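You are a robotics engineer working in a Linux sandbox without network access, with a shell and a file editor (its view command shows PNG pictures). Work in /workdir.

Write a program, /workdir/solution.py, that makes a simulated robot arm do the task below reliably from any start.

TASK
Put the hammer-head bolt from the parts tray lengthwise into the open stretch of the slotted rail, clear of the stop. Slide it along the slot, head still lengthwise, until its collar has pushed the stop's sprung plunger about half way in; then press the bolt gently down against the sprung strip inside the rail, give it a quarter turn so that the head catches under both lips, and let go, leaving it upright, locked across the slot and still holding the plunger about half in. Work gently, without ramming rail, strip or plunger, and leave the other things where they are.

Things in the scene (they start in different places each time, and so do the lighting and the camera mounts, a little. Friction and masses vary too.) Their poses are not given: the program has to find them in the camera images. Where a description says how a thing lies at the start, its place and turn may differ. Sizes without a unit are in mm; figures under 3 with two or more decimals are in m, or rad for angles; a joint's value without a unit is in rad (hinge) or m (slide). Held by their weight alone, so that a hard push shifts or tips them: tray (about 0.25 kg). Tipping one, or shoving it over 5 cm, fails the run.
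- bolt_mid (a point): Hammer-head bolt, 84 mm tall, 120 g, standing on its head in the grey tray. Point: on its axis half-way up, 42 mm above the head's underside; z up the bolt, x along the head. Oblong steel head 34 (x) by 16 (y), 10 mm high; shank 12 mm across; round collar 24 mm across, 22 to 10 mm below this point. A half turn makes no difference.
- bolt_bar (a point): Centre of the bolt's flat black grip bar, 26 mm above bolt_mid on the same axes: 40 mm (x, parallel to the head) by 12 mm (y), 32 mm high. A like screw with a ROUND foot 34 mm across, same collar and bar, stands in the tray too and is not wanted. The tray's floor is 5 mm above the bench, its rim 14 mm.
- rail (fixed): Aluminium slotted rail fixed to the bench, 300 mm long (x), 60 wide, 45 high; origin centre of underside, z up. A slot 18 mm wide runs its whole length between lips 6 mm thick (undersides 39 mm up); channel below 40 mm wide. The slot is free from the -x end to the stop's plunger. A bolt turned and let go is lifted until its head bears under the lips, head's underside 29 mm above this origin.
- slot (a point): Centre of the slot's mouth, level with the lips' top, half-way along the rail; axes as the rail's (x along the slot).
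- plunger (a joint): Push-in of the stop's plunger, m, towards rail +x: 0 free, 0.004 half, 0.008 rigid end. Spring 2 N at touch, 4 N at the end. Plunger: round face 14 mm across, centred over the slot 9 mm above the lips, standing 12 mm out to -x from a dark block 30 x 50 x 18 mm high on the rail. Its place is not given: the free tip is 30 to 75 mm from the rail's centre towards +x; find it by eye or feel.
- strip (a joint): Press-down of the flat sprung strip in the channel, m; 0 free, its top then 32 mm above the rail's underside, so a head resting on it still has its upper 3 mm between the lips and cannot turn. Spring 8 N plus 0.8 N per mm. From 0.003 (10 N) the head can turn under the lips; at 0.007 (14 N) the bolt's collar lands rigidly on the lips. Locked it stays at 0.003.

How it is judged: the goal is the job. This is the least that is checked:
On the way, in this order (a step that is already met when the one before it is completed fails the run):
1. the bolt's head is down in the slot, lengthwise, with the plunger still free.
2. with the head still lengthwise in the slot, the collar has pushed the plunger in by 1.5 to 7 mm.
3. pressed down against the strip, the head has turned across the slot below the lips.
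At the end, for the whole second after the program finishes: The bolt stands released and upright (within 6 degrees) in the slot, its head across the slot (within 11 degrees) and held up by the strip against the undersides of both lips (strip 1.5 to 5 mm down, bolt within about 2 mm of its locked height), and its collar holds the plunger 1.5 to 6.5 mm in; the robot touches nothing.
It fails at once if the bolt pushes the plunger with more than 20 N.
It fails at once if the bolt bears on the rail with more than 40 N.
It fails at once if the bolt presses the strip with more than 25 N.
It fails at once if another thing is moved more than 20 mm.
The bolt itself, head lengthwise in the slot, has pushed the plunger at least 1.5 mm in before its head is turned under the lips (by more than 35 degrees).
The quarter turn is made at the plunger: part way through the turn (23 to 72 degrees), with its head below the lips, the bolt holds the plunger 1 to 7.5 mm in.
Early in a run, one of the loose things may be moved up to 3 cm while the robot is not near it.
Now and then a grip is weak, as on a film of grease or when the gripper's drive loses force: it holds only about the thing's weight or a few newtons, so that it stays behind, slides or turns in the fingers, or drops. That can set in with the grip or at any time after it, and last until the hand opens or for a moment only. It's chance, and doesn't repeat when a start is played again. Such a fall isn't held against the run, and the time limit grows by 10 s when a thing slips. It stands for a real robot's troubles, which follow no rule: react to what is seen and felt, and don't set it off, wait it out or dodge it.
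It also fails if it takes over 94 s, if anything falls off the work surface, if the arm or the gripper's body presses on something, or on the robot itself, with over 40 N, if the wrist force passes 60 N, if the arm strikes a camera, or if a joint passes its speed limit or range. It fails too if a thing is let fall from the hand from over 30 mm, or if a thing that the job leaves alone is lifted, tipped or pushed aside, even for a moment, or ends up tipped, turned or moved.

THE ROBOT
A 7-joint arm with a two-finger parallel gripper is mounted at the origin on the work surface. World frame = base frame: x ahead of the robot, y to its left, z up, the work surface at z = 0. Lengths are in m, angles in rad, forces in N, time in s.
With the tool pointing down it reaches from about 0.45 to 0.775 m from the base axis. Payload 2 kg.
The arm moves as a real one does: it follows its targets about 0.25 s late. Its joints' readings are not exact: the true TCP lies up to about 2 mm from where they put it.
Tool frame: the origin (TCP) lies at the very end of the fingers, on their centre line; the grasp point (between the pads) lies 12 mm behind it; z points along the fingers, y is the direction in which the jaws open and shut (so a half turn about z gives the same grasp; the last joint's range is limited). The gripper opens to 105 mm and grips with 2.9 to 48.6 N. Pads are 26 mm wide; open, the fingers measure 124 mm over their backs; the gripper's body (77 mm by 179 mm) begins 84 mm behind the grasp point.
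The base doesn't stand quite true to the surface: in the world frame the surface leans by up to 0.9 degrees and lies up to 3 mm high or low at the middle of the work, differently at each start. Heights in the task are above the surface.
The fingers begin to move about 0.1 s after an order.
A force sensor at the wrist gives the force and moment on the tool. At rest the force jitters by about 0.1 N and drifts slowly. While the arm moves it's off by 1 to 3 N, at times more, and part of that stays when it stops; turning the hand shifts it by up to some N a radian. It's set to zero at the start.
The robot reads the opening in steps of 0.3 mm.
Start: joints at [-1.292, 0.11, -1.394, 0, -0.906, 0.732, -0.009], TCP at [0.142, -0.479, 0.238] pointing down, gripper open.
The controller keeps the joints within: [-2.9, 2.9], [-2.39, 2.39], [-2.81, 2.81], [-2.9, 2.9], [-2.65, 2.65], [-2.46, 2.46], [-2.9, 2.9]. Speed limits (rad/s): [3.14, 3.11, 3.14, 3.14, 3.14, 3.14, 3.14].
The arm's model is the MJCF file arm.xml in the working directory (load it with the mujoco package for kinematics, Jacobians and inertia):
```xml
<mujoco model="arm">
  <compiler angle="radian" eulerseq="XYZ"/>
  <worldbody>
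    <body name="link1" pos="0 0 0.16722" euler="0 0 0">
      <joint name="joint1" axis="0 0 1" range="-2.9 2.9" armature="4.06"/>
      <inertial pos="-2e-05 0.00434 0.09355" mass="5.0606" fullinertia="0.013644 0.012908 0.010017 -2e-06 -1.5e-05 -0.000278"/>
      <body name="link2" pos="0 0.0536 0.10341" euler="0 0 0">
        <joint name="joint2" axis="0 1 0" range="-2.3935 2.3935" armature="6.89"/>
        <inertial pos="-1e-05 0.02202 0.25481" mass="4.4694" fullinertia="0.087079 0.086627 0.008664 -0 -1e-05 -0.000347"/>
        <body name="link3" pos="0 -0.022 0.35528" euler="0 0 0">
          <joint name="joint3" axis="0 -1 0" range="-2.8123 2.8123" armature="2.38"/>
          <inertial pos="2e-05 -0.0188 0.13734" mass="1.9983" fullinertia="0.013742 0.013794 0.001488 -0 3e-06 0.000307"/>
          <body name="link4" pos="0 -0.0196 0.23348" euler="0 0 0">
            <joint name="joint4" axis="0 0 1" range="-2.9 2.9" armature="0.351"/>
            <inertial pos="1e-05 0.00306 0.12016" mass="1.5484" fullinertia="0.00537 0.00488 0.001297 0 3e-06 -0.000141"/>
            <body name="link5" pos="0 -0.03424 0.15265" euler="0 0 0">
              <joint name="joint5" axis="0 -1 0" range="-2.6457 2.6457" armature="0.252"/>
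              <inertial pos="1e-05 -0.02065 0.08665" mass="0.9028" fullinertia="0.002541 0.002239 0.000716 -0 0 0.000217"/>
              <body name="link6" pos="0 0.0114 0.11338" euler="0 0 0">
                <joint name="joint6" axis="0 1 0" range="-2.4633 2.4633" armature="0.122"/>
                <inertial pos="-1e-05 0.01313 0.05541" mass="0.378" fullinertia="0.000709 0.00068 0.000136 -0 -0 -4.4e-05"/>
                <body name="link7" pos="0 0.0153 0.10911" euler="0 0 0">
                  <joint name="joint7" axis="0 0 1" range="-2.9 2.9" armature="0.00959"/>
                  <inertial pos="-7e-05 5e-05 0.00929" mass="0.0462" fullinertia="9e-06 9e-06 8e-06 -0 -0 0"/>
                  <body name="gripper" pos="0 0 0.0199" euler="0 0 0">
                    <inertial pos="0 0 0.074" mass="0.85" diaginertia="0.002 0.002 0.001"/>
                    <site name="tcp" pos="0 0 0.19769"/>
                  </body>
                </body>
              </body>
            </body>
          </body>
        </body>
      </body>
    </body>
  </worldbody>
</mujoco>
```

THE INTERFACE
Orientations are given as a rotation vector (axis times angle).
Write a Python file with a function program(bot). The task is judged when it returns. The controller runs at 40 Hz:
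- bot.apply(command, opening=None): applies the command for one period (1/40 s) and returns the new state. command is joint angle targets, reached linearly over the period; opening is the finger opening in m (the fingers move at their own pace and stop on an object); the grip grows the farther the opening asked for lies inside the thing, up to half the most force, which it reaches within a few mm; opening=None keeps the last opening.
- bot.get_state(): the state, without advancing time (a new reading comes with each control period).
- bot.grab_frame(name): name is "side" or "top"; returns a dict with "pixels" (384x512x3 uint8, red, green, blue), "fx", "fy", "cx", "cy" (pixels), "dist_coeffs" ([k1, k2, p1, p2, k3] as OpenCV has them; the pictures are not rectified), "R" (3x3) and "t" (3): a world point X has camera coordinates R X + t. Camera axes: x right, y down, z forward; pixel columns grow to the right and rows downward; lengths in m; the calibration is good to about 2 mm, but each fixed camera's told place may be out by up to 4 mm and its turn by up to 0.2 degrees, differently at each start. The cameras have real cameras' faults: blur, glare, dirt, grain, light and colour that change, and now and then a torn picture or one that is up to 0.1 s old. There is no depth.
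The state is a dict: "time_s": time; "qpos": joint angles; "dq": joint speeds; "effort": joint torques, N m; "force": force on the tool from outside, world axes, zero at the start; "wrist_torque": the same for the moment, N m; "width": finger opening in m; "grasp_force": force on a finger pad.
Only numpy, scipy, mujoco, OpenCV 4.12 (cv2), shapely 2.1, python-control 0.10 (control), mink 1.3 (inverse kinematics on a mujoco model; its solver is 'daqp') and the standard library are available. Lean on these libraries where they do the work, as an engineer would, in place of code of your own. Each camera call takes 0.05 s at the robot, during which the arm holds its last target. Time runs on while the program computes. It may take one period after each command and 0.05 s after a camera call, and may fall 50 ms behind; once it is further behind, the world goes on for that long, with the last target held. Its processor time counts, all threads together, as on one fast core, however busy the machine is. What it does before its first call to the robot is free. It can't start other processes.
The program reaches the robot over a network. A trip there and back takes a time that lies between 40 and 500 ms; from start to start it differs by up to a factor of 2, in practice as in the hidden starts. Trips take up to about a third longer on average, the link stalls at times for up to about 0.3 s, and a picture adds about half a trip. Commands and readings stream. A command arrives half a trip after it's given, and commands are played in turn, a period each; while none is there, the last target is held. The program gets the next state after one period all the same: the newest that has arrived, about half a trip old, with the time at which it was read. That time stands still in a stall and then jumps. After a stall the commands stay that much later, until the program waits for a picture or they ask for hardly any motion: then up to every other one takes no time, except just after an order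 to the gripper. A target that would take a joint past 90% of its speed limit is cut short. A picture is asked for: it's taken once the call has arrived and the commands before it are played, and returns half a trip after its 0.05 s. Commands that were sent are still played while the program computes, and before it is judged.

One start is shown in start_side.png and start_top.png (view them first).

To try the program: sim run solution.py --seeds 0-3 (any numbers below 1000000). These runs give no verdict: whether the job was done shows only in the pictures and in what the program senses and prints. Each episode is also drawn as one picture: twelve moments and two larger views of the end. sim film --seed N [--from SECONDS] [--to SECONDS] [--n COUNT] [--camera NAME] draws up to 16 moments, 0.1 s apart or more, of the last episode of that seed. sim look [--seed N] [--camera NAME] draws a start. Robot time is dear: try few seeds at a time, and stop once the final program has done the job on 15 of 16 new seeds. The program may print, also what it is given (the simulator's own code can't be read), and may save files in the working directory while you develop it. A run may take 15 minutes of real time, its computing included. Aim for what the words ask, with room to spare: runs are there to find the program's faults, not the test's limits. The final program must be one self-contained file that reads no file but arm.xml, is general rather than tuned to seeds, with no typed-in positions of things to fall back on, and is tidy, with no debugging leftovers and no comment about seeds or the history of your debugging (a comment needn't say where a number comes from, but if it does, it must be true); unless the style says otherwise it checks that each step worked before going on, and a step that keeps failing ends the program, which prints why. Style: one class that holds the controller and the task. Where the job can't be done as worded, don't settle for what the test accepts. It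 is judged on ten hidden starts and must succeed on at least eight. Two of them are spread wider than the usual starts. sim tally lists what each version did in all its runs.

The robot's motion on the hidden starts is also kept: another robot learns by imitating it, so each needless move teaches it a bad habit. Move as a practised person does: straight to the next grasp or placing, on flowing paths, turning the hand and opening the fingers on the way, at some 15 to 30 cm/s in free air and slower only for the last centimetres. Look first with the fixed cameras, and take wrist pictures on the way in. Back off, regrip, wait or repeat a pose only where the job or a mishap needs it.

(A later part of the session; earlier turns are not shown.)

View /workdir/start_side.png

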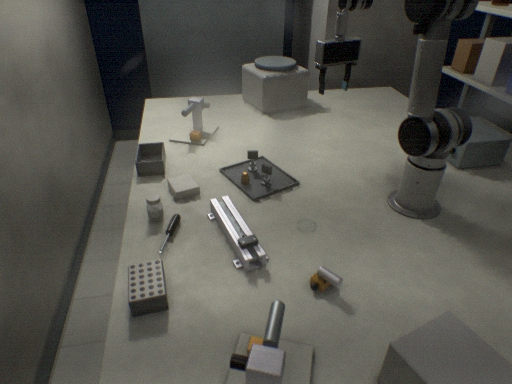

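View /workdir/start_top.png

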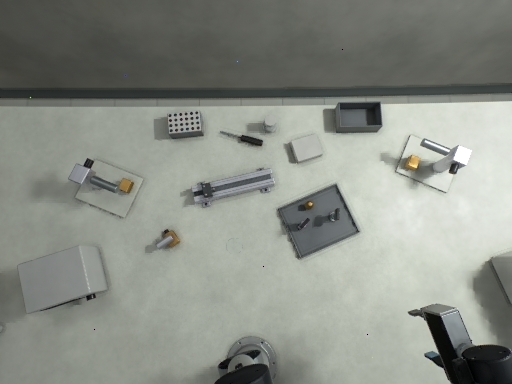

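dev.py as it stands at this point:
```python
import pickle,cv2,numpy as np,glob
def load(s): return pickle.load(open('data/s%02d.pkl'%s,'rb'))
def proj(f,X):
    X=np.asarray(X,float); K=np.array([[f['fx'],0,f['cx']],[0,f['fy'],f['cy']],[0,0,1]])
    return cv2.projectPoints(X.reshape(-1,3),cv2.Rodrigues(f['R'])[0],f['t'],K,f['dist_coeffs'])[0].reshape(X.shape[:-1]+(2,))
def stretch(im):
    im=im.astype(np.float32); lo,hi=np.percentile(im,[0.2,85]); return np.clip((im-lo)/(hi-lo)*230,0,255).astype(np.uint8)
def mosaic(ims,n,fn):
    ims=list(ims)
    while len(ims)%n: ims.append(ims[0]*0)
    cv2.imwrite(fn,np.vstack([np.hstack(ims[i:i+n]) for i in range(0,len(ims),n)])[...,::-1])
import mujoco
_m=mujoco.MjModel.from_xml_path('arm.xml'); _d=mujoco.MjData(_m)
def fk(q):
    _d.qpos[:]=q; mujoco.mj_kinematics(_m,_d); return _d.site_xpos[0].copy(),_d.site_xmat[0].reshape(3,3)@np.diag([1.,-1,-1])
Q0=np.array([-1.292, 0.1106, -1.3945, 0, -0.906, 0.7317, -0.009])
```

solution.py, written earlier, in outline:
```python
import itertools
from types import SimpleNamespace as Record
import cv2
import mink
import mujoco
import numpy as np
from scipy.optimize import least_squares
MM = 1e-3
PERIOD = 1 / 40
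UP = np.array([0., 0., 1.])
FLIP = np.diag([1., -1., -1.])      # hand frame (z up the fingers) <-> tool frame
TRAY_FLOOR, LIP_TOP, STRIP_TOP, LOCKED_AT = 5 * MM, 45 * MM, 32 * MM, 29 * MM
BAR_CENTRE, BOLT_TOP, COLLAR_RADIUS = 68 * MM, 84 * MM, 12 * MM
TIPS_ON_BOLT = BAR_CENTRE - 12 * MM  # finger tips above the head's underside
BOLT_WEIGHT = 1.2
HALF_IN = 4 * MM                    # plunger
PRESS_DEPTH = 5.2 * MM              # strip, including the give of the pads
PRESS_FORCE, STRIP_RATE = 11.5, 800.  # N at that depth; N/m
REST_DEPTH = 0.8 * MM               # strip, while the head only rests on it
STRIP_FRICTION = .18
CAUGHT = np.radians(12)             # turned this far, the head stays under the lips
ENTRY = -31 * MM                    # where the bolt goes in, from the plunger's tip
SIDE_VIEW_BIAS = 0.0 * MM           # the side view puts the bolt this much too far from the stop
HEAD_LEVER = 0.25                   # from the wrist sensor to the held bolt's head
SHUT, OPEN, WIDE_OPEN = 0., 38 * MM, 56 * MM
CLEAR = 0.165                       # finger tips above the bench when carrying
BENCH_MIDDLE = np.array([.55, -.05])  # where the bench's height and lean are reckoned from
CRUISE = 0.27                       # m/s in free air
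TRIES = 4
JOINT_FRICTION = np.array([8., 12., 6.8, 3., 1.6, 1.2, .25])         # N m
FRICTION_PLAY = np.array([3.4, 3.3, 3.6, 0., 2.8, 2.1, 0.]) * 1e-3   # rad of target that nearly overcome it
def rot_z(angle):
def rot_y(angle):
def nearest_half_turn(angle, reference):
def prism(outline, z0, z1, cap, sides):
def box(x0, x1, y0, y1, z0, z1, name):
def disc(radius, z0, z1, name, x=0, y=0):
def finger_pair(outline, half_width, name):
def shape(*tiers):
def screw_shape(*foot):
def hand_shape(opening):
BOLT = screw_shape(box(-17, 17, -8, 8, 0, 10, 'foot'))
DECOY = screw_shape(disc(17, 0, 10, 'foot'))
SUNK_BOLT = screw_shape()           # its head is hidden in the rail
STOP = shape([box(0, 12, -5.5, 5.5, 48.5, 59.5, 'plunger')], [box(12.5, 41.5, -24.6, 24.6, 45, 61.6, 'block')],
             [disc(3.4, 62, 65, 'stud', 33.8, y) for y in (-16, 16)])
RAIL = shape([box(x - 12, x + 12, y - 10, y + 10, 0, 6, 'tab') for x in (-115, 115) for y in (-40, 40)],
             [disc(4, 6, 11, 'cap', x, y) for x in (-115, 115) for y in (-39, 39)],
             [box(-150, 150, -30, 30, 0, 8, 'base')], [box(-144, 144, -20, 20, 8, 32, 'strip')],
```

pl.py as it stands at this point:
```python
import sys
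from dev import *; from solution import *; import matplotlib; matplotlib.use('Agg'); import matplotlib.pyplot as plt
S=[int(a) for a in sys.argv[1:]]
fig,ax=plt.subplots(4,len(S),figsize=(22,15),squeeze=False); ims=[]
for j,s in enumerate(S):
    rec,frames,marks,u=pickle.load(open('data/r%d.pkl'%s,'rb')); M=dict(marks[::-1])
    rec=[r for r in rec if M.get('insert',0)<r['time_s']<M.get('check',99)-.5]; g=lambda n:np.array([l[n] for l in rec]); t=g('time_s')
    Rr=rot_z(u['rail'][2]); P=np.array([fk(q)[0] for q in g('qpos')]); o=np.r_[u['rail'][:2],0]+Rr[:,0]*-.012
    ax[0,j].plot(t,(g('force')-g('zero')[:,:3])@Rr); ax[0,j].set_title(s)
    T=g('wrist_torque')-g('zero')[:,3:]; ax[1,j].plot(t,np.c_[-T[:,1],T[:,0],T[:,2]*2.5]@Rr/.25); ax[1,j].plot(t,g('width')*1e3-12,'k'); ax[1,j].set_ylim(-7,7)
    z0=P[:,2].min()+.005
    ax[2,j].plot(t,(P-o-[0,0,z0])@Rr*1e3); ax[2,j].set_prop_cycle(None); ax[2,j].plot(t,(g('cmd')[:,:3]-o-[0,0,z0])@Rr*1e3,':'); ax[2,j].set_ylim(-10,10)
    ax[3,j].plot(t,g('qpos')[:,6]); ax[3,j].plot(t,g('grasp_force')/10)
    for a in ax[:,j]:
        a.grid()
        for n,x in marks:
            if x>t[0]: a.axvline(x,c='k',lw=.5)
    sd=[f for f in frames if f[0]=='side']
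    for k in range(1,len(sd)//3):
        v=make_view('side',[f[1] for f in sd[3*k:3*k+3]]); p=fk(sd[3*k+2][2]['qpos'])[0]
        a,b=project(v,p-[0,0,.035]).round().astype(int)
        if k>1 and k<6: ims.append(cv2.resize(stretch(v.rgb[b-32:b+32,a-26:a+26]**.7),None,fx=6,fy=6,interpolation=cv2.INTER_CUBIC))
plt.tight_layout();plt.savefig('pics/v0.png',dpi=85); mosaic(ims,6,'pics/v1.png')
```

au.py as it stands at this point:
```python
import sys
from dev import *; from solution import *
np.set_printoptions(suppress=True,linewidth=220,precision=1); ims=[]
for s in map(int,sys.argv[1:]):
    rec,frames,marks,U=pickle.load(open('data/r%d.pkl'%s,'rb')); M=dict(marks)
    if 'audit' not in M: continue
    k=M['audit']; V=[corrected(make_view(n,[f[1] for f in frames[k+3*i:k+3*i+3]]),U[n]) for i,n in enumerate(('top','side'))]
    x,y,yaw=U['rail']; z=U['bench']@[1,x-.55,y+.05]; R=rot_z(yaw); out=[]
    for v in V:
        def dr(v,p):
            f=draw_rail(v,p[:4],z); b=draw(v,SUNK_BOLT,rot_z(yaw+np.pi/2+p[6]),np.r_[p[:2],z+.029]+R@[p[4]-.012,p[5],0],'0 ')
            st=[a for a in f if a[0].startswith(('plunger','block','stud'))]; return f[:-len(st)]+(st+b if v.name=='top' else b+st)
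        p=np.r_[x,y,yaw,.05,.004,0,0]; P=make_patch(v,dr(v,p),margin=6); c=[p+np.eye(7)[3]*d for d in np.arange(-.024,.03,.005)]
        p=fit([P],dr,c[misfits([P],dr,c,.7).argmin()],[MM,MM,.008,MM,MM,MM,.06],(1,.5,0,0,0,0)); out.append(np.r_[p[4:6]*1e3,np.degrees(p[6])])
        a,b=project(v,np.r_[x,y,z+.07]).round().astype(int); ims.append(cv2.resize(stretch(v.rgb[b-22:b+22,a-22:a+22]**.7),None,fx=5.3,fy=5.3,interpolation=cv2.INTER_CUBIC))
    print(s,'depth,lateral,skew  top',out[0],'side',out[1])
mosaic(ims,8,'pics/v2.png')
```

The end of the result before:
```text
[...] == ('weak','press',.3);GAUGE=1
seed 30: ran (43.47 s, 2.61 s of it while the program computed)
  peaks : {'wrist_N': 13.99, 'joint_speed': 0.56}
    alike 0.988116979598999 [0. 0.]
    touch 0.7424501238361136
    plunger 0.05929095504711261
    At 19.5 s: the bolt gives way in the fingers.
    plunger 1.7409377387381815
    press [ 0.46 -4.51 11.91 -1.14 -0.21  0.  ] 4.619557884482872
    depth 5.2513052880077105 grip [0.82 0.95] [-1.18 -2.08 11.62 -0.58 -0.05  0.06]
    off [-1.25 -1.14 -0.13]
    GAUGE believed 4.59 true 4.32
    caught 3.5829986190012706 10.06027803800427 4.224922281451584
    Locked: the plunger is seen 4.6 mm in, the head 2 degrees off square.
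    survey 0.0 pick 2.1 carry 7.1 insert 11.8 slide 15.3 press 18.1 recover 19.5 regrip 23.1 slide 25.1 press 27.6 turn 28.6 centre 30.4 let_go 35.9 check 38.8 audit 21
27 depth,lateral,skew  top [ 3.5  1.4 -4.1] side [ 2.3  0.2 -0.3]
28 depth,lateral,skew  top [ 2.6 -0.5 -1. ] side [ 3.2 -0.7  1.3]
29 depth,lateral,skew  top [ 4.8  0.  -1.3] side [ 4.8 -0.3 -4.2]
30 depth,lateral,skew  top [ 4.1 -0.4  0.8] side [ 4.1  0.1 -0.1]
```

```bash
cd /workdir; python pl.py 29 27; cat > ga.py <<'E'
from dev import *; from solution import *; import matplotlib; matplotlib.use('Agg'); import matplotlib.pyplot as plt
fig,ax=plt.subplots(1,4,figsize=(20,6))
for j,s in enumerate((27,28,29,30)):
    rec,frames,marks,u=pickle.load(open('data/r%d.pkl'%s,'rb')); t0=[t for n,t in marks if n=='slide'][-1]; t1=[t for n,t in marks if n=='let_go'][0]
    rec=[r for r in rec if t0<r['time_s']<t1]; g=lambda n:np.array([l[n] for l in rec]); Rr=rot_z(u['rail'][2]); P=np.array([fk(q)[0] for q in g('qpos')]); T=g('wrist_torque')-g('zero')[:,3:]
    ax[j].plot(((P-np.r_[u['rail'][:2],0])@Rr)[:,0]*1e3+12,-(np.c_[-T[:,1],T[:,0],T[:,2]]@Rr)[:,0]/.25,'.-'); ax[j].set_xlim(-4,12); ax[j].grid()
plt.tight_layout();plt.savefig('pics/v2.png',dpi=85)
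E
python ga.py
```

View /workdir/pics/v0.png

View /workdir/pics/v2.png

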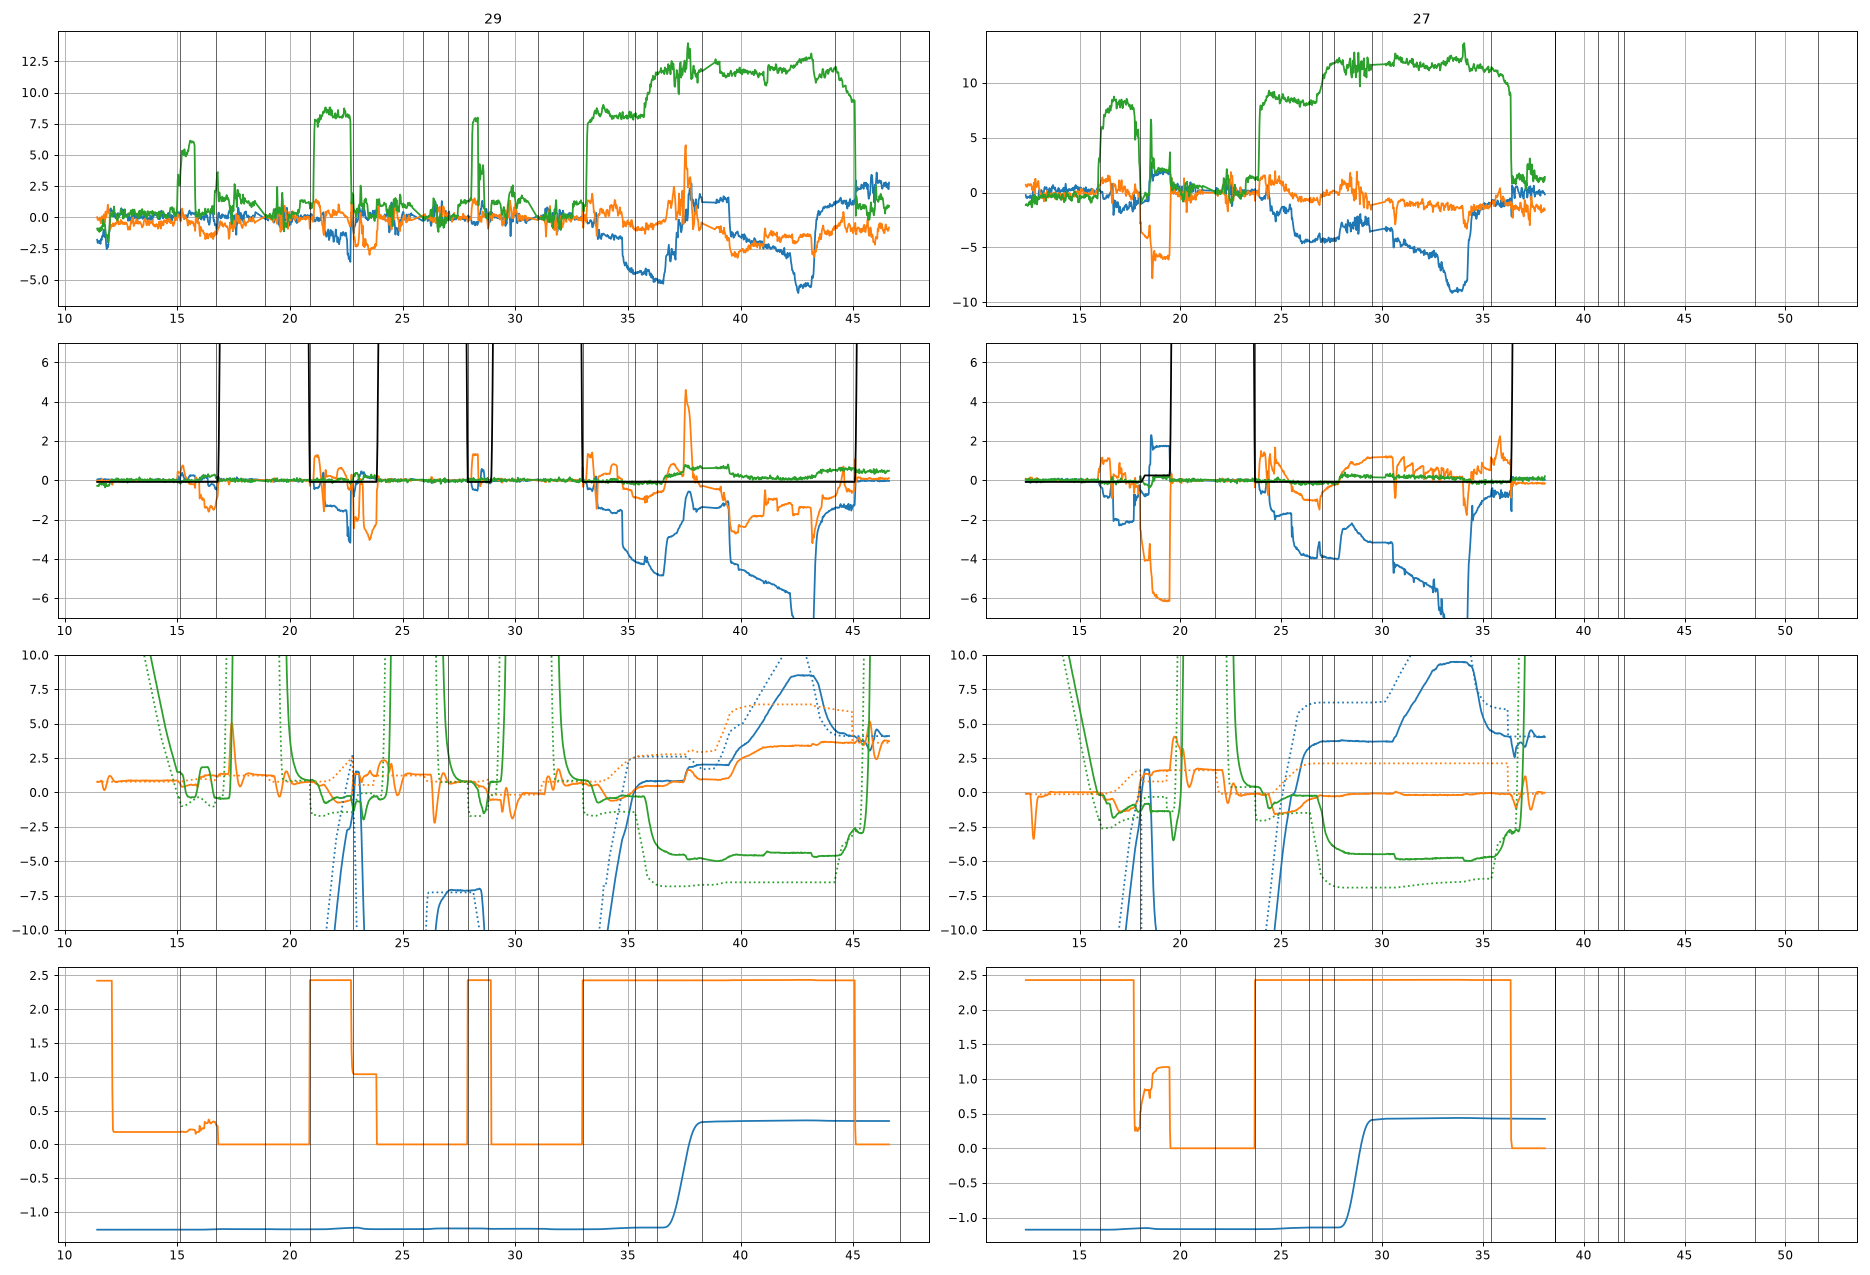

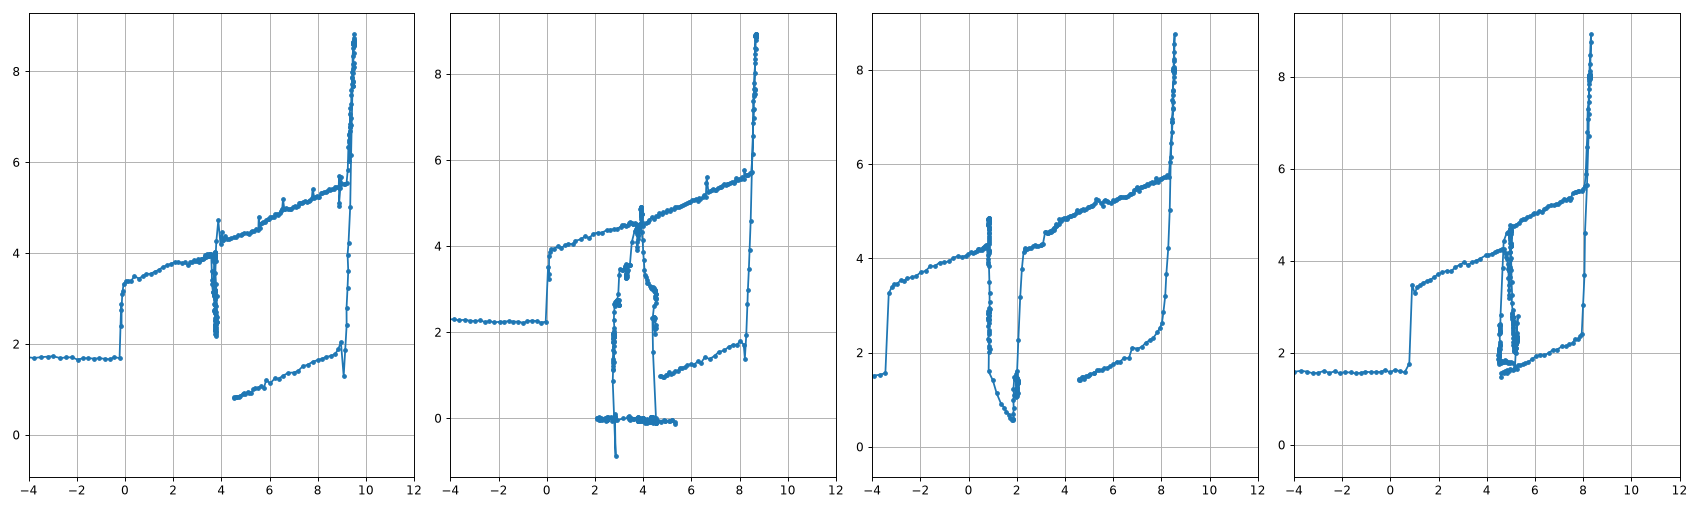

